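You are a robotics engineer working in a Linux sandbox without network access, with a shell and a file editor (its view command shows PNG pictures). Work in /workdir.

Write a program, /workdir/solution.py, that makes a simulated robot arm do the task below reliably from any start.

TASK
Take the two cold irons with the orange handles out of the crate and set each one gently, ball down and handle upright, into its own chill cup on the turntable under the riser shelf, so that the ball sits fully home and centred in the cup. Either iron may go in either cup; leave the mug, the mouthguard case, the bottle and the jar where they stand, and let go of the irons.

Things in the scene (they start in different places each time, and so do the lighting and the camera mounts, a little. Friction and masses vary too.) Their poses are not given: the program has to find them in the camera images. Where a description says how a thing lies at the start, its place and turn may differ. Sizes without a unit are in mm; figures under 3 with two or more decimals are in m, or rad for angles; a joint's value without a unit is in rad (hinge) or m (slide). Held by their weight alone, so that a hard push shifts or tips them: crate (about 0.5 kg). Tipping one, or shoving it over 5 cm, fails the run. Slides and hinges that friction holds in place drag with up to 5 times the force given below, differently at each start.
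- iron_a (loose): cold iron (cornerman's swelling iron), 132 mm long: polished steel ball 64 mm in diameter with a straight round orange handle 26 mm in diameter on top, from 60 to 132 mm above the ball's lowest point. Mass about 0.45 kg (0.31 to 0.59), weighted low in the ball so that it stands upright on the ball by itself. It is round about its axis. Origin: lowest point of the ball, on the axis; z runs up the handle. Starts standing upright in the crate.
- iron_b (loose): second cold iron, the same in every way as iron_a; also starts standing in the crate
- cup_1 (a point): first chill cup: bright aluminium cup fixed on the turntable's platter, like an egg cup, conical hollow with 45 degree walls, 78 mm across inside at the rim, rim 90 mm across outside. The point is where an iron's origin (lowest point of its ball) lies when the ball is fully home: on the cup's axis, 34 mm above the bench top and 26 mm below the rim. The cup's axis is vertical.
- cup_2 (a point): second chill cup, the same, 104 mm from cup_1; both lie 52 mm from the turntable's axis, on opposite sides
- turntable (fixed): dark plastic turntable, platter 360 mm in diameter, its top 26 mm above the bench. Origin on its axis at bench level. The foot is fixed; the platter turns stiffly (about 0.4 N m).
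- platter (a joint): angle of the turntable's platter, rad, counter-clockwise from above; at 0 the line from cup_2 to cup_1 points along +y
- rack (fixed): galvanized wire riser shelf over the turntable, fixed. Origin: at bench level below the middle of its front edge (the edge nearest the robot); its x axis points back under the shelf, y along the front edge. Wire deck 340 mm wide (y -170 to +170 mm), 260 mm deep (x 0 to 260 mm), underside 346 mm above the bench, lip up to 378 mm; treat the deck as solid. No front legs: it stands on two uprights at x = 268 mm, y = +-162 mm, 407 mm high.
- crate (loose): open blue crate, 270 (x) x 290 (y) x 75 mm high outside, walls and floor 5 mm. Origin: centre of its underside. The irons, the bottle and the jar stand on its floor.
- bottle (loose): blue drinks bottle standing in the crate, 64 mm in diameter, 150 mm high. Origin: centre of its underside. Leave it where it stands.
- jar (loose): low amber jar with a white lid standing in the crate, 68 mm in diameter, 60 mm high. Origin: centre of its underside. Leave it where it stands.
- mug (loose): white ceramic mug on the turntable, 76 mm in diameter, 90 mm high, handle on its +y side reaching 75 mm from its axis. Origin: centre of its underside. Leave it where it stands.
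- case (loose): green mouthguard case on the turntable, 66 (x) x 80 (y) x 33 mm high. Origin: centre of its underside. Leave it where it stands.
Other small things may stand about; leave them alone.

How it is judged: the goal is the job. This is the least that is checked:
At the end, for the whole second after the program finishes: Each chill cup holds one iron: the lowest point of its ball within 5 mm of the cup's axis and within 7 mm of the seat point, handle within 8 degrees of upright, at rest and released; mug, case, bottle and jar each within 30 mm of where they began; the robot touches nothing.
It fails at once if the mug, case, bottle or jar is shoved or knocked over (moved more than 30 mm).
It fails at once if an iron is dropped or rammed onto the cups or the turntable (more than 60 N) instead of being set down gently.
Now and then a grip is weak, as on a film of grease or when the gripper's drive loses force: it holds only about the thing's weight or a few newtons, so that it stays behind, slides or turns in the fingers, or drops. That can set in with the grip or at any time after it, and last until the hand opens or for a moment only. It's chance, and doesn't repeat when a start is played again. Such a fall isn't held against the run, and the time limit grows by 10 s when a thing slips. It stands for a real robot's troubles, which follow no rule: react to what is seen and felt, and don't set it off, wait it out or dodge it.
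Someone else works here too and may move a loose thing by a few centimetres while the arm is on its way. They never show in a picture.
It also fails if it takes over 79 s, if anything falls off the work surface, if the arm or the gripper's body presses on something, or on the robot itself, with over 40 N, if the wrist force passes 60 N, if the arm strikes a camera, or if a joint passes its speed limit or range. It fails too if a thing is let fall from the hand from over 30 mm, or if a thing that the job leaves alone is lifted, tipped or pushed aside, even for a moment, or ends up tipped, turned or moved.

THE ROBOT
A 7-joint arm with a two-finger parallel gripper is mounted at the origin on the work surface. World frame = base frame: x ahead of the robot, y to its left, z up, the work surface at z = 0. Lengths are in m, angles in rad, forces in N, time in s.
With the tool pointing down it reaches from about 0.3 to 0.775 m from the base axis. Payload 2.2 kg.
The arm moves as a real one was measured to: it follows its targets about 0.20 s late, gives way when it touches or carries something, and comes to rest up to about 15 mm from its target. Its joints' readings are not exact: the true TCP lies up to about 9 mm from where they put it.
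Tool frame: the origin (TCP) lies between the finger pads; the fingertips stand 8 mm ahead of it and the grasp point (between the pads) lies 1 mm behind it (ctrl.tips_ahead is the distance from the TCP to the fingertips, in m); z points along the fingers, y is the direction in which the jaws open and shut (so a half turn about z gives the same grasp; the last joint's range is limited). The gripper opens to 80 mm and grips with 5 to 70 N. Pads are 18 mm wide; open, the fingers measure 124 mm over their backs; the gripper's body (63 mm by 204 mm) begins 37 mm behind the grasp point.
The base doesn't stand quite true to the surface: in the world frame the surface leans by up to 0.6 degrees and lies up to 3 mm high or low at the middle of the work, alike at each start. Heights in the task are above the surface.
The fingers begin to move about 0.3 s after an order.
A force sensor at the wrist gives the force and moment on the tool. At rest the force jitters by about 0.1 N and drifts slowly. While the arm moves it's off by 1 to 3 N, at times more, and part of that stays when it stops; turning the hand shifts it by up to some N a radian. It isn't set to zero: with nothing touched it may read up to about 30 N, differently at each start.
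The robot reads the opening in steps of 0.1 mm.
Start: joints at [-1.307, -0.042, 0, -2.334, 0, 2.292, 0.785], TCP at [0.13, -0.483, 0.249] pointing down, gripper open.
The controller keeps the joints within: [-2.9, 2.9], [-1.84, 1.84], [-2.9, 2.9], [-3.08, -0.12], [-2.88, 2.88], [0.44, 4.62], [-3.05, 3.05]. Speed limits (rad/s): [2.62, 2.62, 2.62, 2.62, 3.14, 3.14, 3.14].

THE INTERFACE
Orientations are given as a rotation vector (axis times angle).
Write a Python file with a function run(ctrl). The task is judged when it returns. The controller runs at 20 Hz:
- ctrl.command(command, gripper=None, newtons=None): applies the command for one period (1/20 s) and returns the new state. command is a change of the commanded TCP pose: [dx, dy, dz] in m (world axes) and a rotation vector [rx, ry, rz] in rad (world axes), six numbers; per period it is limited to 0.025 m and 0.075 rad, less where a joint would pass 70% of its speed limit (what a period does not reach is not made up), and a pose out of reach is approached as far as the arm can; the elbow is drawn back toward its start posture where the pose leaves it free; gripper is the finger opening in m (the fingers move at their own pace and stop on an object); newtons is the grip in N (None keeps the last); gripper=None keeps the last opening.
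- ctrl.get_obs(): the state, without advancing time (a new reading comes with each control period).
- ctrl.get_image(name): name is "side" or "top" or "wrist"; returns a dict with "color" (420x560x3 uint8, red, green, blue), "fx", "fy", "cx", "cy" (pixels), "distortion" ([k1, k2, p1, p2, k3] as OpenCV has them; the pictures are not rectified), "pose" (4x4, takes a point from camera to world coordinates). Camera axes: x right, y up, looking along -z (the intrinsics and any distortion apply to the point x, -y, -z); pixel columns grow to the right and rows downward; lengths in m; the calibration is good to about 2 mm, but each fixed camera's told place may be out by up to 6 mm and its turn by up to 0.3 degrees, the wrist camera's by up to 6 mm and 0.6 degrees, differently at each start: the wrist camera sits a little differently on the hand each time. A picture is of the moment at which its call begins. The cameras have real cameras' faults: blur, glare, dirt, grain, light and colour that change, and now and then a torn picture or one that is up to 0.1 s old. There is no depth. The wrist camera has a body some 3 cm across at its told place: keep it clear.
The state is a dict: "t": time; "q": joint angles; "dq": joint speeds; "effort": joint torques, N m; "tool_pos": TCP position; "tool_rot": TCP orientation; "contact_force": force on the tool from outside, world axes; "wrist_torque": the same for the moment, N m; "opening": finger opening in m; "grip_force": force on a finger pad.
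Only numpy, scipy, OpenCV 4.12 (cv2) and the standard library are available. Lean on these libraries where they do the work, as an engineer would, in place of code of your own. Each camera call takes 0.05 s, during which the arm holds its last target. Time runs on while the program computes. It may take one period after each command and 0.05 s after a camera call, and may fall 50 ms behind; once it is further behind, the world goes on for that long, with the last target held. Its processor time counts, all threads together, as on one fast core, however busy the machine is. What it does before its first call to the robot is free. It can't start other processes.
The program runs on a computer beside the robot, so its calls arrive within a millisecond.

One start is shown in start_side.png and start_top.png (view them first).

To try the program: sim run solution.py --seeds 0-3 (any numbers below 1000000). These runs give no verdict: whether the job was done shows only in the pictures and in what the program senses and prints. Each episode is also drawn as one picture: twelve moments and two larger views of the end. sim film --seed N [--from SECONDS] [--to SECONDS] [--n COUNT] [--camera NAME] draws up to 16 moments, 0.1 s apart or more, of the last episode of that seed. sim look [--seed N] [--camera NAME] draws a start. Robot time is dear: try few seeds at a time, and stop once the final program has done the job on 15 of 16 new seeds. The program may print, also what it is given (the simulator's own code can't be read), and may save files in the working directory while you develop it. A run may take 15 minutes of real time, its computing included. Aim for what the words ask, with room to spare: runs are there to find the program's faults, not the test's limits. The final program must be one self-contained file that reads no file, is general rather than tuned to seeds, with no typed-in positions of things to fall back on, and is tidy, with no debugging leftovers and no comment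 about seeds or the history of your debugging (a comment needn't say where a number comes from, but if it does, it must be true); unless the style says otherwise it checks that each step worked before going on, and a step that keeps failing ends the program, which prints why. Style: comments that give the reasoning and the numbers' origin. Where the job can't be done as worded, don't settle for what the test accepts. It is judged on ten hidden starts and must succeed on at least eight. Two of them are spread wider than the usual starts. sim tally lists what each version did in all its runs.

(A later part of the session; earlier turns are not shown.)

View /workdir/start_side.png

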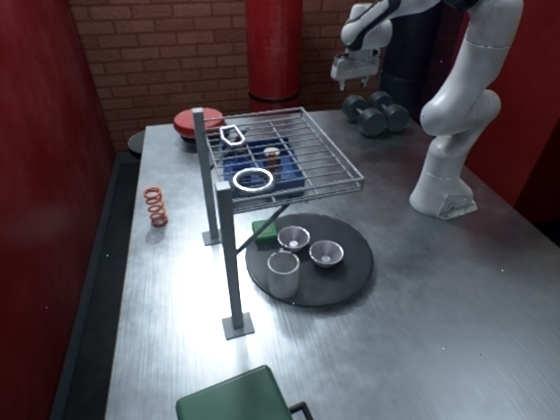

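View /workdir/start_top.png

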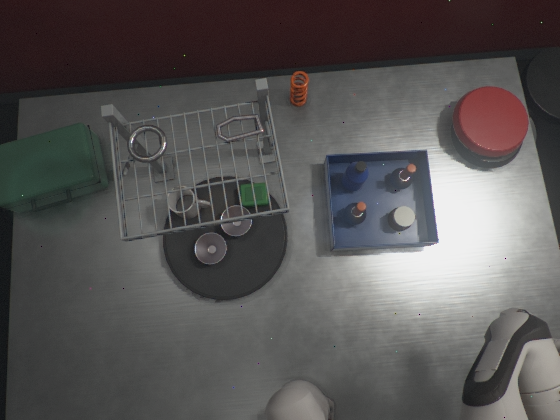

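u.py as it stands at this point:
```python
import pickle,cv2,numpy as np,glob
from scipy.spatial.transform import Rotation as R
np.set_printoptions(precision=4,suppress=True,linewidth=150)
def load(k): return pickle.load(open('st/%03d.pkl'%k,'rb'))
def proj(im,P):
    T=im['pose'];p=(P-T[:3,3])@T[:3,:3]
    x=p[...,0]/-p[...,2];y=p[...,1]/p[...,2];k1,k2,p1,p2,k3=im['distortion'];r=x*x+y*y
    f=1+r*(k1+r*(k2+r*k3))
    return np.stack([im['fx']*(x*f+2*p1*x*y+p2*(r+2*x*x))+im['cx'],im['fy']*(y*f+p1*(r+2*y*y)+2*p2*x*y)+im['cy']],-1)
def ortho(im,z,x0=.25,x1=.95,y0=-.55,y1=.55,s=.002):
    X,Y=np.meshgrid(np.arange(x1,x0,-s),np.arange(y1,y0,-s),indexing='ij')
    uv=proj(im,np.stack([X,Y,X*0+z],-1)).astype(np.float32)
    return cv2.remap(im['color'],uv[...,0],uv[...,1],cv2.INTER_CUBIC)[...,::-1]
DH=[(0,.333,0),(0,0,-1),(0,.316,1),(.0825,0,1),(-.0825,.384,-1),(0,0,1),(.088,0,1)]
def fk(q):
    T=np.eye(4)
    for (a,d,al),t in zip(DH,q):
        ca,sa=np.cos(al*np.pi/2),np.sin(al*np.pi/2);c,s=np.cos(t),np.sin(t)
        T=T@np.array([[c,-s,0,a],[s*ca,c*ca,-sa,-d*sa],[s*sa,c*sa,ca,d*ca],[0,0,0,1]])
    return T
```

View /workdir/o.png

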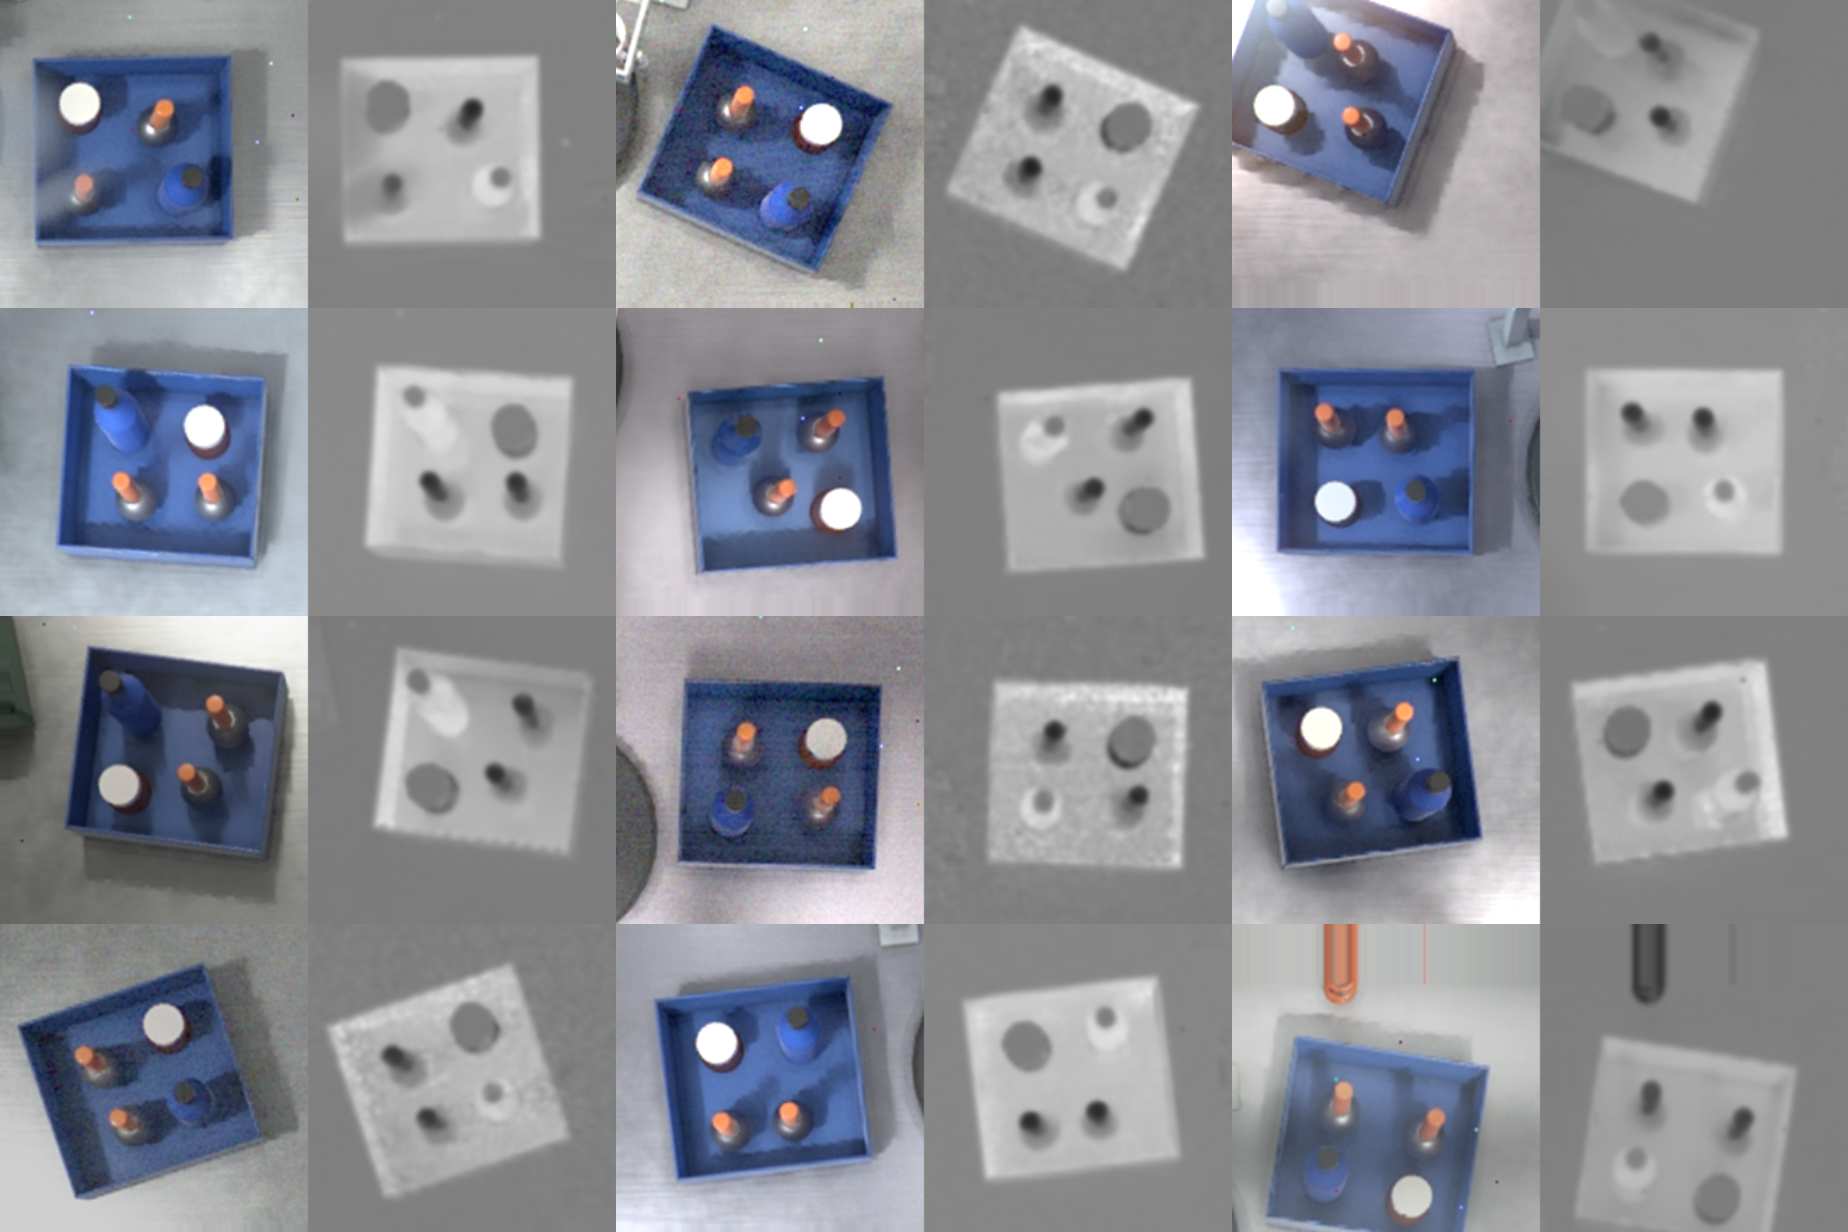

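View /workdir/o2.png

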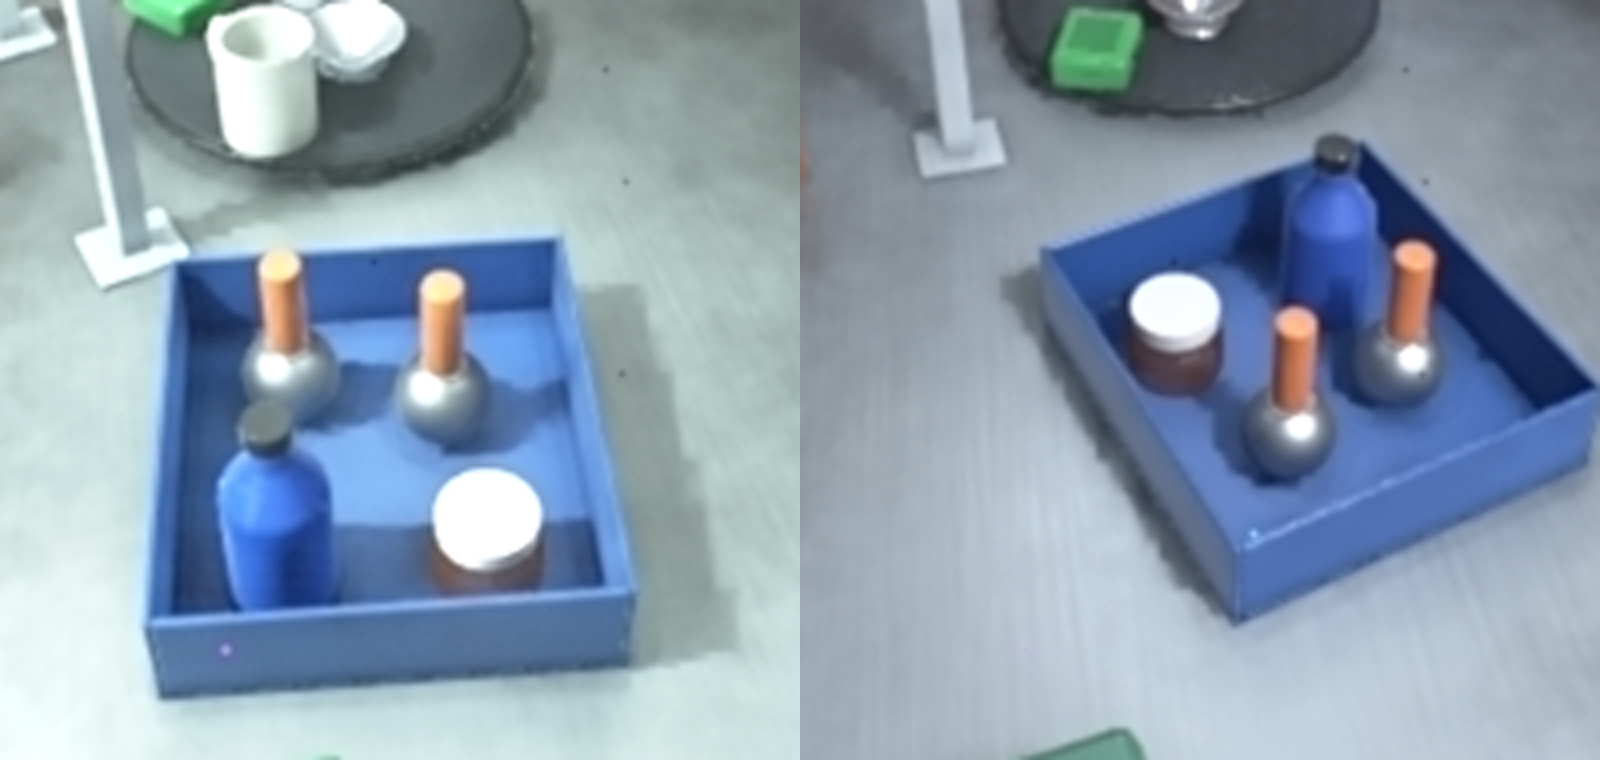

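```bash
cd /workdir; cat > p_scene.py <<'E'
import cv2
import numpy as np
from scipy import ndimage, optimize
from scipy.spatial.transform import Rotation
UP=np.array([0,0,1.])
BALL_R, HANDLE_R, IRON_LEN = 0.032, 0.013, 0.132
CUP_R, CUP_RIM_Z, CUP_SEAT_Z, CUP_ORBIT = 0.045, 0.060, 0.034, 0.052
PLATTER_R, PLATTER_Z = 0.180, 0.026
RACK_DEPTH, RACK_HALF_WIDTH, RACK_UNDERSIDE, RACK_LIP = 0.260, 0.170, 0.346, 0.378
CRATE_HALF, CRATE_Z, CRATE_FLOOR = np.array([0.135, 0.145]), 0.075, 0.005
BOTTLE_R, BOTTLE_TOP = 0.032, 0.155
class Failure(Exception): pass

def heading(yaw):
    return np.array([np.cos(yaw), np.sin(yaw), 0.0])

def about_z(yaw):
    return Rotation.from_rotvec(yaw * UP).as_matrix()

def circle(count):
    angles = np.linspace(0, 2 * np.pi, count, endpoint=False)
    return np.column_stack([np.cos(angles), np.sin(angles), np.zeros(count)])

class Picture:
    def __init__(self, shot, color=None, pose=None):
        self.rgb = np.float32(shot["color"] if color is None else color)
        self.pose = np.array(shot["pose"] if pose is None else pose)
        self.focal = np.array([shot["fx"], shot["fy"]])
        self.centre = np.array([shot["cx"], shot["cy"]])
        self.distortion = np.array(shot["distortion"], float)

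    def project(self, points):
        local = (points - self.pose[:3, 3]) @ self.pose[:3, :3]
        depth = np.maximum(-local[..., 2], 1e-3)
        x, y = np.clip(local[..., 0] / depth, -1.2, 1.2), np.clip(-local[..., 1] / depth, -1.2, 1.2)
        k1, k2, p1, p2, k3 = self.distortion
        r2 = x * x + y * y
        gain = 1 + r2 * (k1 + r2 * (k2 + r2 * k3))
        bent = np.stack([x * gain + 2 * p1 * x * y + p2 * (r2 + 2 * x * x),
                         y * gain + 2 * p2 * x * y + p1 * (r2 + 2 * y * y)], -1)
        return bent * self.focal + self.centre

    def sample(self, channel, points):
        pixels = np.float32(self.project(points))
        flat = pixels.reshape(-1, pixels.shape[-2], 2)
        return cv2.remap(channel, flat, None, cv2.INTER_LINEAR, borderMode=cv2.BORDER_REPLICATE).reshape(pixels.shape[:-1])

    def log_grey(self, blur):
        return np.log(cv2.GaussianBlur(self.rgb.mean(2), (0, 0), blur) + 10)

    def balanced(self, blur):
        sparse = self.rgb[::6, ::6].reshape(-1, 3) + 1
        level = sparse.mean(1, keepdims=True)
        greyish = (np.ptp(sparse, axis=1) < 0.3 * level[:, 0]) & (sparse.max(1) < 245) & (level[:, 0] > 30)
        tint = np.median((sparse / level)[greyish], axis=0) if greyish.sum() > 200 else np.ones(3)
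        return cv2.split(cv2.GaussianBlur(self.rgb, (0, 0), blur) / np.float32(tint))

    def blueness(self):
        r, _, b = self.balanced(0.8)
        return (b - r) / (b + r + 16)

    def orangeness(self, blur=0.8):
        r, g, b = self.balanced(blur)
        return np.minimum(r - g, 1.5 * (g - b)) / (r + 20)

class Grid:
    def __init__(self, centre, half, step):
        self.step = step
        axes = [c + step * np.arange(-round(h / step), round(h / step) + 1) for c, h in zip(centre, half)]
        self.xy = np.stack(np.meshgrid(*axes, indexing="ij"), -1)

    def view(self, picture, channel, z):
        return picture.sample(channel, np.dstack([self.xy, np.full(self.xy.shape[:2], z)]))

    def offsets(self, reach):
        return Grid((0, 0), (reach, reach), self.step).xy

    def distance(self, point):
        return np.linalg.norm(self.xy - point[:2], axis=-1)

    def peak(self, score):
        index = np.unravel_index(np.argmax(score), score.shape)
        return np.append(self.xy[index], 0.0), float(score[index])

    def mean_over(self, view, shape):
        return cv2.filter2D(view, -1, np.float32(shape / shape.sum()), borderType=cv2.BORDER_REPLICATE)

    def disc_mean(self, view, outer, inner=-1.0):
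        radius = np.linalg.norm(self.offsets(outer), axis=-1)
        return self.mean_over(view, (radius <= outer) & (radius > inner))

    def rim_score(self, view, radius):
        """Share of a circle about each cell along which the view darkens outward."""
        slope = np.stack(np.gradient(view), -1)
        slope /= np.linalg.norm(slope, axis=-1, keepdims=True) + 0.05
        offsets = self.offsets(radius + 2 * self.step)
        distance = np.linalg.norm(offsets, axis=-1) + 1e-9
        band = np.exp(-0.5 * ((distance - radius) / (0.7 * self.step)) ** 2)
        return -sum(cv2.filter2D(np.float32(slope[..., i]), -1, np.float32(band / band.sum() * offsets[..., i] / distance))
                    for i in range(2))

BENCH = Grid((0.52, 0.0), (0.36, 0.60), 0.004)

def find_cups(top):
    grey = top.log_grey(0.7)
    platter = -BENCH.rim_score(BENCH.view(top, grey, PLATTER_Z), PLATTER_R)
    cup = BENCH.rim_score(BENCH.view(top, grey, CUP_RIM_Z), CUP_R)
    platter = cv2.dilate(platter, np.ones((3, 3)))
    best = (-np.inf, None)
    for angle in np.radians(np.arange(0, 180, 4)):
        arm = CUP_ORBIT * heading(angle)
        pair = [cv2.warpAffine(cup, np.float32([[1, 0, s * arm[1] / BENCH.step], [0, 1, s * arm[0] / BENCH.step]]), cup.shape[::-1]) for s in (1, -1)]
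        axis, score = BENCH.peak(platter + pair[0] + pair[1])
        if score > best[0]:
            best = (score, [axis + s * arm + CUP_RIM_Z * UP for s in (1, -1)])
    print('cups',round(best[0],2),end=' ')
    return best[1]

def find_rack(pictures, axis):
    """Origin and yaw of the shelf."""
    along = np.linspace(0.03, 0.97, 16)[:, None]
    corners = np.array([[0, -1, 0], [0, 1, 0], [1, 1, 0], [1, -1, 0]]) * [RACK_DEPTH, RACK_HALF_WIDTH, 0]
    frame = np.vstack([a + along * (b - a) for a, b in zip(corners, np.roll(corners, -1, 0))])
    grid = Grid(axis[:2], (0.45, 0.45), 0.004)
    views = []
    for picture in pictures:
        grey = picture.log_grey(0.6)
        wires = np.minimum(cv2.morphologyEx(grey, cv2.MORPH_TOPHAT, np.ones((7, 7))), 0.3)
        views.append(sum(grid.view(picture, wires, z) for z in (RACK_UNDERSIDE + 0.004, RACK_LIP - 0.003)))
    view = sum(views)
    origins = Grid(axis[:2], (0.12, 0.12), grid.step)
    best = (-np.inf,)
    for yaw in np.arctan2(axis[1], axis[0]) + np.radians(np.arange(-60, 60, 1.5)):
        cells = np.int32(np.rint((origins.xy[0, 0] + (frame @ about_z(yaw).T)[:, :2] - grid.xy[0, 0]) / grid.step))
        n = len(origins.xy)
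        origin, score = origins.peak(sum(view[i:i + n, j:j + n] for i, j in cells) / len(cells))
        if score > best[0]:
            best = (score, origin, yaw)
    print('rack',round(best[0],2),end=' ')
    return best[1:]

def find_crate(top):
    grid = Grid((0.52, 0.0), (0.36, 0.60), 0.008)
    view = np.clip(grid.view(top, top.blueness(), CRATE_Z), 0, 0.2)
    best = (-np.inf,)
    for yaw in np.radians(np.arange(-90, 90, 4)):
        beyond = (np.abs(grid.offsets(0.24) @ about_z(yaw)[:2, :2]) - CRATE_HALF).max(-1)
        centre, score = grid.peak(grid.mean_over(view, (beyond < 0) & (beyond > -0.03)) - grid.mean_over(view, (beyond > 0) & (beyond < 0.03)))
        if score > best[0]:
            best = (score, centre, yaw)
    print('crate',round(best[0],2),end=' ')
    return best[1:]

def find_handles(picture, grid=BENCH):
    orange = picture.orangeness()
    score = sum(grid.disc_mean(grid.view(picture, orange, z), 0.010) for z in (0.095, 0.11, 0.125)) / 3
    score -= np.maximum(grid.disc_mean(grid.view(picture, orange, 0.11), 0.045, 0.030), 0)
    found = []
    while len(found) < 8:
        place, strength = grid.peak(score)
        if strength < 0.05:
            break
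        found.append((place,strength))
        score[grid.distance(place) < 0.05] = 0
    return found

def find_bottle(picture, crate, irons):
    grid = Grid(crate[0][:2], (0.2, 0.2), 0.003)
    blue = picture.blueness()
    cap_view = grid.view(picture, blue, BOTTLE_TOP)
    cap = grid.disc_mean(cap_view, 0.026, 0.018) - grid.disc_mean(np.maximum(cap_view,0), 0.012)
    body = sum(grid.disc_mean(grid.view(picture, blue, z), 0.029, 0.020) for z in (0.06, 0.10)) / 2
    body -= grid.disc_mean(grid.view(picture, blue, 0.08), 0.055, 0.040).clip(0)*0.5
    free = (np.abs((grid.xy - crate[0][:2]) @ about_z(crate[1])[:2, :2]) < CRATE_HALF - 0.025).all(-1)
    for iron in irons:
        free &= grid.distance(iron) > 0.06
    sc=np.where(free, cap + body, -1)
    place, score = grid.peak(sc)
    print('bottle',round(score,2),round(sc[grid.distance(place)>.03].max(),2),end=' ')
    return place
E
cat > t3.py <<'E'
from u import load,glob
from p_scene import *
import time,sys
np.set_printoptions(precision=3,suppress=True,linewidth=150)
ims=[];ims2=[]
for k in range(12):
    d=load(k);top,side=Picture(d['top']),Picture(d['side']);t=time.process_time()
    cups=find_cups(top);axis=np.mean(cups,0);rack=find_rack([top,side],axis);crate=find_crate(top);h=find_handles(top)
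    irons=[p for p,s in h if (np.abs((p-crate[0])@about_z(crate[1]))[:2]<CRATE_HALF).all()]
    b=find_bottle(top,crate,irons)
    print('\n',k,round(time.process_time()-t,2),[(p[:2],round(s,2)) for p,s in h],'axis',axis[:2],'yaw',np.degrees(rack[1]).round(),[((c-rack[0])@about_z(rack[1]))[:2] for c in cups])
    for P,L in((top,ims),(side,ims2)):
        im=P.rgb[...,::-1].astype(np.uint8).copy()
        def dr(p,c): cv2.polylines(im,[np.int32(P.project(p)*16)],True,c,1,cv2.LINE_AA,4)
        for c in cups: dr(c+CUP_R*circle(30),(0,255,0))
        for c in irons: dr(c+.137*UP+.013*circle(30),(0,255,0))
        dr(b+.155*UP+.016*circle(30),(0,255,255))
        dr(rack[0]+np.array([[0,-.17,.375],[0,.17,.375],[.26,.17,.375],[.26,-.17,.375]])@about_z(rack[1]).T,(0,0,255))
        dr(crate[0]+np.array([[-.135,-.145,.075],[-.135,.145,.075],[.135,.145,.075],[.135,-.145,.075]])@about_z(crate[1]).T,(0,0,255))
        L.append(im[:320] if P is top else im[40:360])
for n,L in(('o',ims),('o2',ims2)):cv2.imwrite(n+'.png',np.vstack([np.hstack(L[k:k+3]) for k in range(0,12,3)]))
E
python3 t3.py
```

View /workdir/o.png

View /workdir/o2.png

```text
cups 1.79 rack 0.7 crate 0.15 bottle 0.51 0.28 
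 0 0.28 [(array([ 0.6  , -0.132]), 0.27), (array([ 0.868, -0.092]), 0.18), (array([ 0.824, -0.068]), 0.08), (array([ 0.492, -0.02 ]), 0.07), (array([0.592, 0.324]), 0.06)] axis [0.6 0.3] yaw -3.0 [array([-0.022,  0.053]), array([ 0.052, -0.02 ])]
cups 1.72 rack 0.86 crate 0.17 bottle 0.47 0.37 
 1 0.29 [(array([ 0.492, -0.12 ]), 0.27), (array([ 0.596, -0.148]), 0.26)] axis [0.616 0.18 ] yaw -15.0 [array([0.014, 0.062]), array([ 0.038, -0.039])]
cups 1.76 rack 0.85 crate 0.09 bottle 0.2 0.18 
 2 0.26 [(array([0.54 , 0.232]), 0.21), (array([0.644, 0.244]), 0.16), (array([0.536, 0.308]), 0.05)] axis [ 0.62  -0.232] yaw 0.0 [array([0.049, 0.039]), array([-0.009, -0.047])]
cups 1.82 rack 0.8 crate 0.16 bottle 0.55 0.32 
 3 0.26 [(array([0.596, 0.152]), 0.24), (array([0.596, 0.272]), 0.23)] axis [ 0.604 -0.284] yaw 14.0 [array([0.058, 0.03 ]), array([-0.019, -0.04 ])]
cups 2.17 rack 0.78 crate 0.17 bottle 0.49 0.27 
 4 0.24 [(array([ 0.46 , -0.252]), 0.21), (array([ 0.556, -0.32 ]), 0.19), (array([0.696, 0.196]), 0.05)] axis [0.66  0.156] yaw -8.0 [array([0.019, 0.051]), array([ 0.022, -0.053])]
cups 1.8 rack 0.8 crate 0.16 bottle 0.53 0.24 
 5 0.23 [(array([0.568, 0.064]), 0.23), (array([0.572, 0.164]), 0.22), (array([ 0.84 , -0.088]), 0.19)] axis [ 0.508 -0.308] yaw 12.0 [array([-0.014,  0.049]), array([ 0.05 , -0.033])]
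cups 1.52 rack 0.83 crate 0.16 bottle 0.51 0.37 
 6 0.24 [(array([0.552, 0.244]), 0.19), (array([0.652, 0.204]), 0.19), (array([ 0.836, -0.088]), 0.14)] axis [ 0.556 -0.2  ] yaw 16.0 [array([0.025, 0.058]), array([ 0.021, -0.046])]
cups 1.92 rack 0.76 crate 0.18 bottle 0.51 0.37 
 7 0.24 [(array([ 0.576, -0.076]), 0.28), (array([ 0.488, -0.196]), 0.25), (array([ 0.848, -0.064]), 0.2), (array([ 0.88 , -0.104]), 0.06), (array([ 0.616, -0.592]), 0.06)] axis [0.444 0.232] yaw 28.0 [array([0.062, 0.021]), array([-0.002, -0.061])]
cups 1.96 rack 0.57 crate 0.17 bottle 0.45 0.33 
 8 0.25 [(array([ 0.5  , -0.176]), 0.27), (array([ 0.608, -0.244]), 0.26), (array([ 0.872, -0.076]), 0.19), (array([ 0.82 , -0.076]), 0.08)] axis [0.536 0.216] yaw -1.0 [array([0.03 , 0.064]), array([ 0.034, -0.04 ])]
cups 1.79 rack 0.62 crate 0.18 bottle 0.44 0.28 
 9 0.24 [(array([ 0.88 , -0.064]), 0.23), (array([0.54 , 0.288]), 0.22), (array([0.452, 0.24 ]), 0.22), (array([ 0.828, -0.072]), 0.11), (array([ 0.816, -0.58 ]), 0.08), (array([ 0.74, -0.6 ]), 0.07), (array([ 0.62, -0.6 ]), 0.06)] axis [ 0.52 -0.26] yaw 6.0 [array([0.026, 0.033]), array([ 0.01, -0.07])]
cups 1.97 rack 0.81 crate 0.17 bottle 0.53 0.3 
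 10 0.25 [(array([0.464, 0.06 ]), 0.25), (array([0.448, 0.156]), 0.25), (array([ 0.84 , -0.064]), 0.21), (array([ 0.88 , -0.096]), 0.09)] axis [ 0.552 -0.3  ] yaw 6.0 [array([-0.022,  0.02 ]), array([ 0.05 , -0.055])]
cups 1.65 rack 0.57 crate 0.15 bottle 0.33 0.2 
 11 0.26 [(array([ 0.688, -0.08 ]), 0.18), (array([ 0.648, -0.208]), 0.16), (array([ 0.848, -0.08 ]), 0.13)] axis [0.48  0.252] yaw 4.0 [array([-0.001,  0.054]), array([ 0.025, -0.047])]
```

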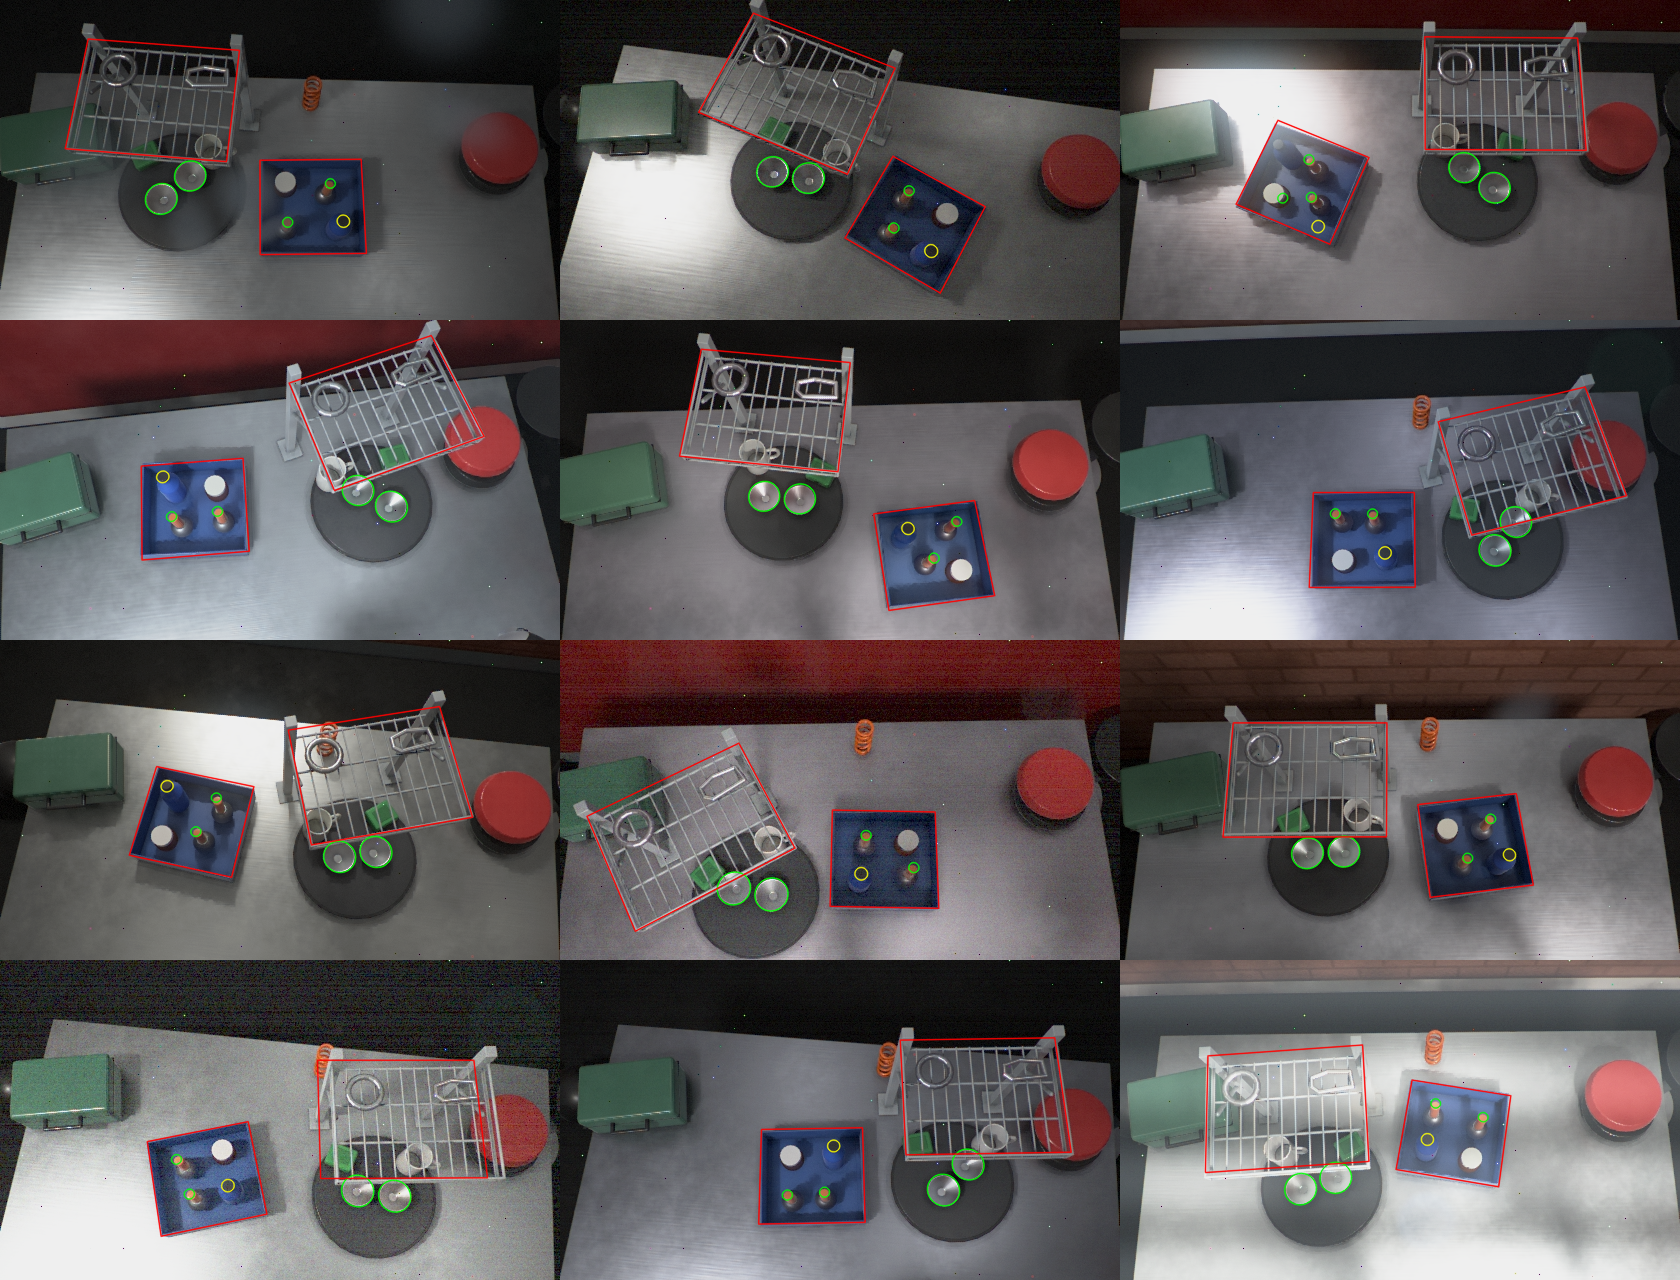

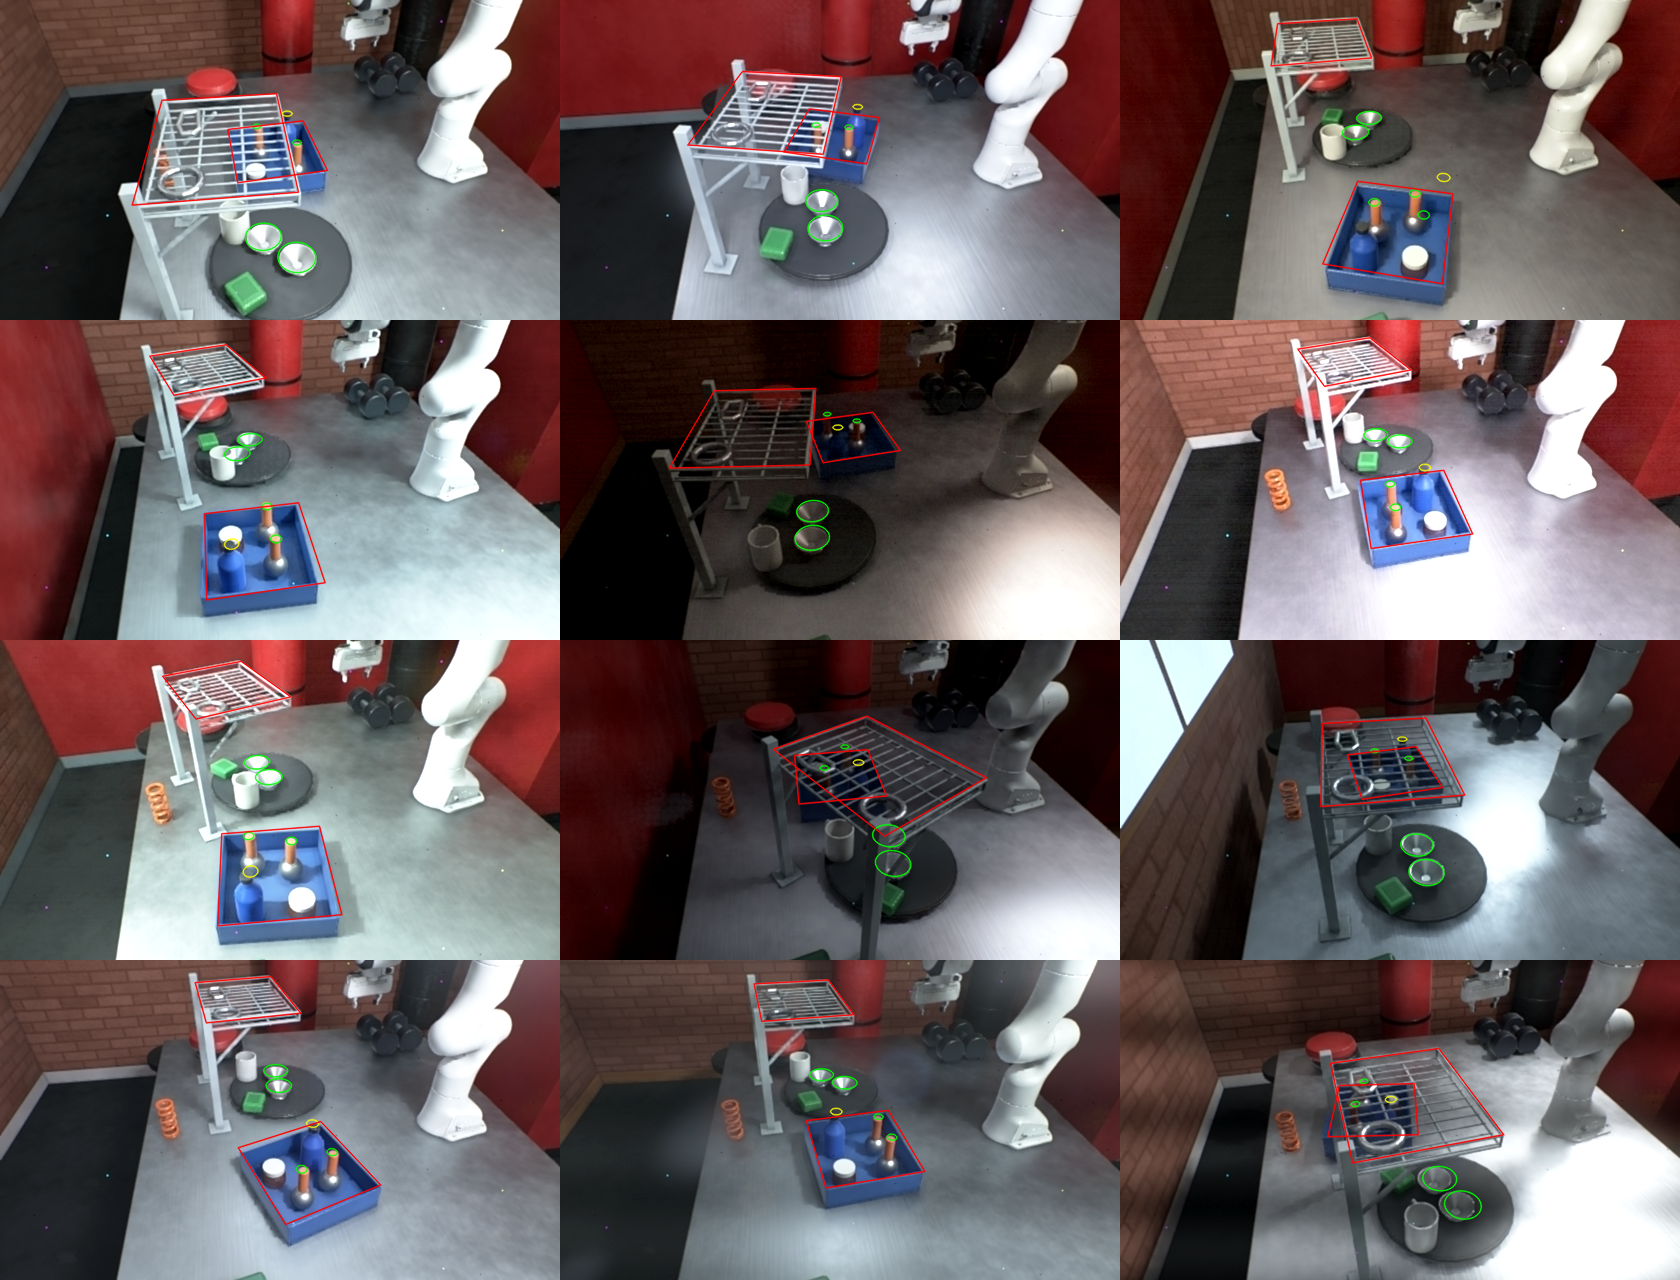

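```bash
cd /workdir; cat p_scene.py > e1.py; cat >> e1.py <<'E'
import pickle
def tool(yaw,tilt):
    return about_z(yaw)@Rotation.from_rotvec([0,-tilt,0]).as_matrix()@np.diag([1.,-1,-1])
def run(ctrl):
    log=[];pics={}
    o=ctrl.get_obs();S=dict(p=o['tool_pos'].copy(),R=Rotation.from_rotvec(o['tool_rot']).as_matrix())
    def step(p,R,**k):
        o=ctrl.command(np.r_[p-S['p'],Rotation.from_matrix(R@S['R'].T).as_rotvec()],**k);S['p']=p;S['R']=R
        log.append(dict(o,cp=p,cR=R));return o
    def move(p,R,T,w=1.0,**k):
        p0,R0=S['p'],S['R'];rv=Rotation.from_matrix(R@R0.T).as_rotvec();n=int(T*20)
        for i in range(1,n+1):
            s=(1-np.cos(np.pi*i/n))/2;step(p0+s*(p-p0),Rotation.from_rotvec(s*rv).as_matrix()@R0,**k)
        for i in range(int(w*20)):o=step(p,R,**k)
        o=ctrl.get_obs()
        print(round(o['t'],2),'err',np.round(1000*(o['tool_pos']-p),1),np.round(np.degrees(Rotation.from_matrix(Rotation.from_rotvec(o['tool_rot']).as_matrix()@R.T).as_rotvec()),2),'F',o['contact_force'].round(1),'q',o['q'].round(2),o['opening'],o['grip_force'])
    def snap(n): pics[n]={c:ctrl.get_image(c) for c in('wrist','side','top')};pics[n]['obs']=ctrl.get_obs()
    snap('start');top,side=Picture(pics['start']['top']),Picture(pics['start']['side'])
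    cups=find_cups(top);crate=find_crate(top);irons=[p for p,s in find_handles(top)][:2];print()
    irons.sort(key=lambda p:p[0]);i=irons[0];yaw=0.1;R=tool(yaw,np.radians(48))
    move(np.array([.36,-.1,.33]),tool(-.3,0.2),2.0,0)
    move(crate[0]+[-.09,0,.33],tool(0,0),1.5);snap('survey')
    move(i+[-.06,0,.21],R,1.5);snap('pre')
    move(i+[-.045,0,.18],R,.5);snap('pre2')
    move(i+[-.04,0,.18],R,.2);move(i+[-.035,0,.18],R,.2);move(i+[-.04,0,.18],R,.2);move(i+[-.04,0.003,.18],R,.2);move(i+[-.04,0.003,.177],R,.2)
    def fix(p,R):
        for _ in range(2): move(S['p']+p-ctrl.get_obs()['tool_pos'],R,.2,.6)
    fix(i+[-.04,0,.17],R);snap('pre3')
    move(S['p']+[.04,0,-.055],R,1);fix(i+[0,0,.115],R);snap('at')
    move(S['p'],R,.05,1.2,gripper=0,newtons=50);snap('closed')
    move(S['p']+[0,0,.1],R,1);snap('lift')
    move(np.array([.40,.15,.22]),R,1.2,0)
    c=max(cups,key=lambda c:c[0]);R=tool(0,np.radians(48))
    move(np.array([c[0]-.13,c[1],.20]),R,2.2);fix(np.array([c[0]-.13,c[1],.19]),R);snap('stand')
    move(S['p']+[.06,0,0],R,.8);snap('stand2')
    move(S['p']+[.07,0,0],R,.8);fix(np.array([c[0],c[1],.185]),R);snap('over')
    f0=ctrl.get_obs()['contact_force']
    for k in range(200):
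        o=step(S['p']+[0,0,-.0006],R)
        if k>20: print(k,np.round(1000*(o['tool_pos']-[c[0],c[1],0]),1),(o['contact_force']-f0).round(1))
        if np.linalg.norm(o['contact_force']-f0)>18:break
    move(S['p'],R,.05);snap('seat')
    move(S['p']+[0,0,.003],R,.2)
    move(S['p'],R,.05,1.2,gripper=.06);snap('open')
    move(S['p']+[-.1,0,.03],R,1);snap('back')
    pickle.dump((log,pics),open('/workdir/e1.pkl','wb'))
E
sim run e1.py --seeds 10
```

```text
seed 10: ran (49.83 s, 0.28 s of it while the program computed)
  peaks (forces smoothed over 0.04 s; joint_speed as a share of its limit): {'wrist_N': 16.7, 'joint_speed': 0.68}
  printed:
    cups 1.97 crate 0.17 
    2.35 err [ -6.5 -11.2  -7. ] [-0.62  1.34 -1.04] F [ 4.3 16.8  9.5] q [-0.57 -0.68  0.27 -2.74  0.2   2.25  0.64] 0.08046 0.0
    4.85 err [-3.2 -0.1 -3.4] [ 0.81 -0.54  0.49] F [ 3.4 16.5  9.9] q [-0.06 -0.34  0.27 -2.43  0.12  2.1   0.92] 0.08046 0.0
    7.5 err [ 2.5 -2.2  2.4] [-1.29  2.28  0.07] F [ 3.8 16.4 10.2] q [-0.71 -0.39  1.25 -3.03  0.06  3.61  1.26] 0.08046 0.0
    9.15 err [ 0.3 -6.8  0.5] [-1.92  2.05 -0.36] F [ 3.6 16.4 10.3] q [-1.21 -0.38  1.73 -2.98  0.09  3.74  1.26] 0.08046 0.0
    10.5 err [-0.5 -6.2  1.3] [-1.73  1.86 -0.54] F [ 3.5 16.6 10. ] q [-1.23 -0.38  1.75 -2.97  0.09  3.74  1.26] 0.08046 0.0
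    11.7 err [-0.5 -6.3  1.7] [-1.65  1.76 -0.57] F [ 3.7 16.5 10. ] q [-1.26 -0.38  1.77 -2.96  0.08  3.74  1.26] 0.08046 0.0
    12.9 err [ 4.5 -6.3  1.7] [-1.65  1.76 -0.57] F [ 3.6 16.5  9.9] q [-1.26 -0.38  1.77 -2.96  0.08  3.74  1.26] 0.08046 0.0
    14.1 err [ 3.3 -6.2  1.7] [-1.59  1.76 -0.2 ] F [ 3.9 16.4  9.6] q [-1.26 -0.38  1.77 -2.96  0.08  3.74  1.26] 0.08046 0.0
    15.3 err [ 1.5 -3.5  2.5] [-1.31  2.05 -0.13] F [ 3.7 16.6  9.7] q [-1.26 -0.38  1.78 -2.96  0.08  3.74  1.27] 0.08046 0.0
    16.1 err [ 0.2 -3.8  3. ] [-0.76  2.43 -0.38] F [ 3.8 16.2  9.9] q [-1.34 -0.39  1.87 -2.96  0.07  3.77  1.3 ] 0.08046 0.0
    16.9 err [-1.3 -4.4  2.6] [-0.75  2.48 -0.39] F [ 3.8 16.4  9.9] q [-1.35 -0.39  1.87 -2.96  0.07  3.77  1.3 ] 0.08046 0.0
    19.05 err [-0.3 -5.3  2.4] [-0.69  2.2  -0.79] F [ 3.5 16.4  9.9] q [-1.66 -0.77  2.07 -2.78 -0.23  3.93  1.72] 0.08046 0.0
    19.85 err [-0.  -5.4  2. ] [-0.74  2.11 -0.79] F [ 3.6 16.2 10.1] q [-1.64 -0.8   2.04 -2.78 -0.26  3.93  1.76] 0.08046 0.0
    20.65 err [ 0.1 -5.5  1.9] [-0.76  2.08 -0.8 ] F [ 3.6 16.2 10.1] q [-1.63 -0.81  2.03 -2.77 -0.27  3.93  1.78] 0.08046 0.0
    22.05 err [ 0.2 -5.5  1.8] [-0.77  2.05 -0.79] F [ 3.6 16.   9.9] q [-1.62 -0.81  2.03 -2.77 -0.28  3.93  1.79] 0.025245 49.55594480037689
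    24.2 err [ 1.  -2.2 -1.2] [-0.88  1.85 -0.23] F [ 3.7 16.3  6.6] q [-1.19 -0.5   1.51 -2.84 -0.41  3.64  1.64] 0.025245 49.55422818660736
    25.55 err [ 3.7  1.  -3. ] [ 0.27  2.61 -0.15] F [ 4.  16.   5.8] q [-0.88 -0.48  1.24 -2.99 -0.37  3.63  1.61] 0.025245 49.55132380127907
    28.75 err [ -1.7   1.6 -12.1] [0.05 3.26 0.13] F [ 3.5 16.3  6.4] q [-1.28  0.47  0.33 -2.14 -1.74  3.65  1.65] 0.025245 49.549414068460464
    29.55 err [ -1.8   1.2 -12. ] [-0.26  3.3   0.35] F [ 3.4 16.4  6.6] q [-1.18  0.46  0.22 -2.13 -1.71  3.69  1.65] 0.025245 49.549058340489864
    30.35 err [ -1.3   0.7 -11.8] [-0.09  3.35  0.18] F [ 3.6 16.2  6.7] q [-1.11  0.45  0.15 -2.13 -1.69  3.71  1.65] 0.025245 49.54885337501764
    32.3 err [-3.   0.7 -6.1] [-1.05  2.93 -0.35] F [ 3.9 16.1  6.4] q [-0.89  0.52  0.01 -1.97 -1.69  3.7   1.78] 0.025245 49.551588781178
    34.25 err [-4.2  0.3 -5.3] [-1.25  2.84 -0.32] F [ 3.8 16.2  7. ] q [-0.63  0.66 -0.18 -1.69 -1.76  3.75  2.05] 0.025245 49.55244082957506
    35.05 err [-4.9  1.1 -5.9] [-0.24  3.34 -1.  ] F [ 3.8 16.4  6.8] q [-0.61  0.68 -0.2  -1.69 -1.73  3.75  2.05] 0.025245 49.551401138305664
    35.85 err [-5.1  0.9 -5.2] [-0.49  3.32 -0.95] F [ 3.7 16.3  6.7] q [-0.6   0.68 -0.22 -1.68 -1.73  3.76  2.05] 0.025245 49.55171752721071
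    21 [  1.4  -0.4 175.4] [ 0.3 -0.  -0. ]
    22 [  1.4  -0.4 174.9] [-0.2  0.1 -0. ]
    23 [  1.5  -0.4 174.3] [ 0.2  0.1 -0.2]
    24 [  1.6  -0.4 173.8] [ 0.   0.5 -0.2]
    25 [  1.6  -0.4 173.2] [-0.4  0.5  0.2]
    26 [  1.7  -0.4 172.6] [-0.2  0.4  0. ]
    27 [  1.7  -0.4 172. ] [0.5 0.4 0.3]
    28 [  1.8  -0.4 171.5] [0.3 0.6 0.1]
    29 [  1.8  -0.4 170.9] [ 0.2 -0.  -0.1]
    30 [  1.9  -0.4 170.3] [0.5 0.4 0.1]
    31 [  1.9  -0.4 169.8] [ 0.   0.3 -0.3]
    32 [  2.   -0.4 169.2] [ 0.   0.2 -0.3]
    33 [  2.   -0.4 168.6] [ 0.3  0.5 -0.2]
    34 [  2.1  -0.4 168. ] [ 0.2  0.6 -0.6]
    35 [  2.1  -0.4 167.5] [-0.5  0.3 -0.3]
    36 [  2.2  -0.4 166.9] [ 0.1  0.1 -0.1]
    37 [  2.3  -0.4 166.3] [ 0.2  0.6 -0.5]
    38 [  2.4  -0.3 165.8] [ 0.2  0.8 -0.3]
    39 [ 2.500e+00 -1.000e-01  1.652e+02] [ 0.1  0.6 -0.7]
    40 [2.600e+00 1.000e-01 1.646e+02] [-0.3  0.5 -0.5]
    41 [  2.8   0.3 164.1] [-0.2  0.1 -0.3]
    42 [  2.9   0.5 163.5] [-0.3 -0.1  0.3]
    43 [  3.    0.6 163. ] [ 0.  -0.2 -0.4]
    44 [  3.1   0.6 162.4] [ 0.3 -0.1 -0.4]
    45 [  3.1   0.7 161.9] [ 0.   0.5 -0.6]
    46 [  3.1   0.6 161.3] [ 0.2  0.4 -0.2]
    47 [  3.1   0.6 160.8] [ 0.1  0.1 -0.1]
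    48 [  3.1   0.6 160.2] [-0.1 -0.1  0. ]
    49 [  3.1   0.5 159.7] [-0.4  0.4 -0.4]
    50 [  3.1   0.5 159.1] [-0.   0.2  0.1]
    51 [  3.2   0.5 158.6] [ 0.1  0.1 -0.2]
    52 [  3.2   0.5 158.1] [-0.2  0.1 -0.1]
    53 [  3.2   0.5 157.5] [ 0.1 -0.2 -1. ]
    54 [  3.2   0.6 157. ] [-0.1  0.3 -0.8]
    55 [  3.3   0.6 156.4] [-0.1  0.2 -0.2]
    56 [  3.3   0.7 155.9] [-0.4  0.5  0. ]
    57 [  3.4   0.7 155.4] [ 0.3  0.4 -0.4]
    58 [  3.4   0.7 154.8] [-0.1  0.7 -0.3]
    59 [  3.4   0.8 154.3] [ 0.1  0.7 -0.5]
    60 [  3.5   0.8 153.8] [ 0.1  0.5 -0.5]
    61 [  3.5   0.8 153.2] [-0.1  0.  -0.1]
    62 [  3.5   0.8 152.7] [ 0.2 -0.   0. ]
    63 [  3.5   0.9 152.1] [-0.4  0.4 -0.1]
    64 [  3.6   0.9 151.6] [-0.7  0.6 -0.5]
    65 [  3.6   0.8 151. ] [-0.2  0.3 -0.6]
    66 [  3.7   0.8 150.4] [-0.1  0.5 -0.3]
    67 [  3.8   0.7 149.9] [-0.2  0.9  0.1]
    68 [  3.8   0.6 149.5] [-0.7  0.1  1.2]
    69 [  3.8   0.4 149.3] [-1.   0.5  1. ]
    70 [  3.7   0.2 149.2] [-1.1  0.1  1. ]
    71 [  3.7  -0.  149.1] [-1.4  0.5  1.1]
    72 [  3.6  -0.2 149. ] [-1.4  0.6  1.3]
    73 [  3.6  -0.3 149. ] [-1.7  0.4  1.7]
    74 [  3.6  -0.3 148.9] [-1.7  0.4  2.1]
    75 [  3.6  -0.3 148.9] [-1.7  0.7  2.4]
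    76 [  3.6  -0.4 148.8] [-2.1  0.8  2.5]
    77 [  3.6  -0.4 148.7] [-2.2  0.5  2.8]
    78 [  3.6  -0.4 148.7] [-2.2  0.9  3. ]
    79 [  3.5  -0.5 148.6] [-2.3  0.9  3.5]
    80 [  3.5  -0.5 148.5] [-2.4  0.8  3.8]
    81 [  3.4  -0.5 148.4] [-2.5  0.5  4.3]
    82 [  3.4  -0.5 148.3] [-2.5  0.6  4.3]
    83 [  3.3  -0.5 148.2] [-2.6  0.8  4.7]
    84 [  3.2  -0.5 148.1] [-2.9  0.9  4.9]
    85 [  3.2  -0.5 148.1] [-2.7  0.9  5.4]
    86 [  3.2  -0.5 148. ] [-2.9  1.2  5.3]
    87 [  3.2  -0.5 148. ] [-3.1  0.8  5.6]
    88 [  3.1  -0.5 147.9] [-3.4  1.   6.2]
    89 [  3.1  -0.6 147.8] [-3.5  0.9  6.2]
    90 [  3.1  -0.6 147.8] [-3.3  1.1  6.6]
    91 [  3.1  -0.6 147.8] [-3.5  1.4  6.9]
    92 [  3.1  -0.6 147.7] [-3.7  1.3  7.3]
    93 [  3.1  -0.6 147.7] [-3.9  1.3  7.7]
    94 [  3.1  -0.6 147.6] [-3.9  1.3  8.1]
    95 [  3.1  -0.6 147.6] [-4.3  1.4  8.3]
    96 [  3.1  -0.6 147.6] [-4.4  1.3  8.4]
    97 [  3.1  -0.6 147.5] [-4.5  1.3  8.8]
    98 [  3.1  -0.6 147.5] [-4.6  1.6  8.9]
    99 [  3.   -0.6 147.5] [-4.8  1.4  9. ]
    100 [  3.1  -0.6 147.5] [-4.9  1.5  9.6]
    101 [  3.1  -0.6 147.4] [-4.9  1.3 10. ]
    102 [  3.1  -0.7 147.4] [-5.   1.5 10.1]
    103 [  3.1  -0.7 147.4] [-5.3  1.4 10.2]
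    104 [  3.1  -0.7 147.4] [-5.3  1.4 10.9]
    105 [  3.1  -0.7 147.4] [-5.4  1.7 11. ]
    106 [  3.1  -0.7 147.3] [-5.5  1.4 11.1]
    107 [  3.1  -0.7 147.3] [-5.9  1.5 11.2]
    108 [  3.1  -0.6 147.2] [-5.7  1.9 11.6]
    109 [  3.1  -0.5 147.2] [-5.6  1.5 11.9]
    110 [  3.2  -0.5 147.2] [-5.9  1.7 12.1]
    111 [  3.2  -0.5 147.2] [-5.9  1.6 12.4]
    112 [  3.2  -0.6 147.1] [-6.   1.6 12.6]
    113 [  3.2  -0.6 147.1] [-6.1  1.7 13.1]
    114 [  3.2  -0.4 147.1] [-6.1  1.9 13.3]
    115 [  3.4  -0.3 147. ] [-5.9  2.1 13.4]
    116 [  3.5  -0.3 147. ] [-6.2  2.2 13.6]
    117 [  3.6  -0.2 147. ] [-6.4  2.  14.2]
    118 [  3.6  -0.3 147. ] [-6.3  2.1 14.3]
    119 [  3.7  -0.2 147. ] [-6.1  2.3 14.8]
    120 [ 3.800e+00 -1.000e-01  1.469e+02] [-6.3  2.3 14.8]
    121 [ 4.000e+00 -1.000e-01  1.469e+02] [-6.5  2.2 15.1]
    122 [ 4.000e+00 -1.000e-01  1.469e+02] [-6.7  2.3 15.5]
    123 [  4.1  -0.  146.8] [-6.1  2.2 15.5]
    124 [  4.3  -0.  146.8] [-6.6  2.7 15.9]
    125 [  4.4  -0.  146.8] [-6.6  2.3 16. ]
    126 [  4.5   0.  146.8] [-6.6  2.2 16.3]
    127 [  4.7   0.  146.8] [-6.8  2.6 16.4]
    128 [4.800e+00 1.000e-01 1.467e+02] [-6.3  2.4 16.5]
    129 [5.000e+00 1.000e-01 1.467e+02] [-7.   2.6 17.3]
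    43.55 err [ 1.1  1.1 33.7] [ 0.34 -0.09  0.62] F [-3.3 19.  24.8] q [-0.76  0.76 -0.03 -1.72 -1.55  3.72  1.75] 0.025245 50.0425641797483
    44.9 err [ 1.5  1.1 30.8] [ 0.39 -0.13  0.49] F [-3.2 19.  23.8] q [-0.77  0.76 -0.02 -1.72 -1.55  3.72  1.75] 0.025245 50.04879891872406
    46.15 err [-2.3  3.1  2.4] [ 0.37  2.34 -0.03] F [ 3.5 16.3  9.6] q [-0.77  0.8  -0.01 -1.72 -1.55  3.68  1.74] 0.05994 0.0
    48.3 err [ 5.8 -1.4  0.3] [0.46 1.48 0.37] F [ 3.6 16.4  9.8] q [-0.99  0.61  0.08 -2.06 -1.47  3.73  1.46] 0.05994 0.0
seed 10 drawn, picture: /workdir/pics/film_13_10.png
1 run
```

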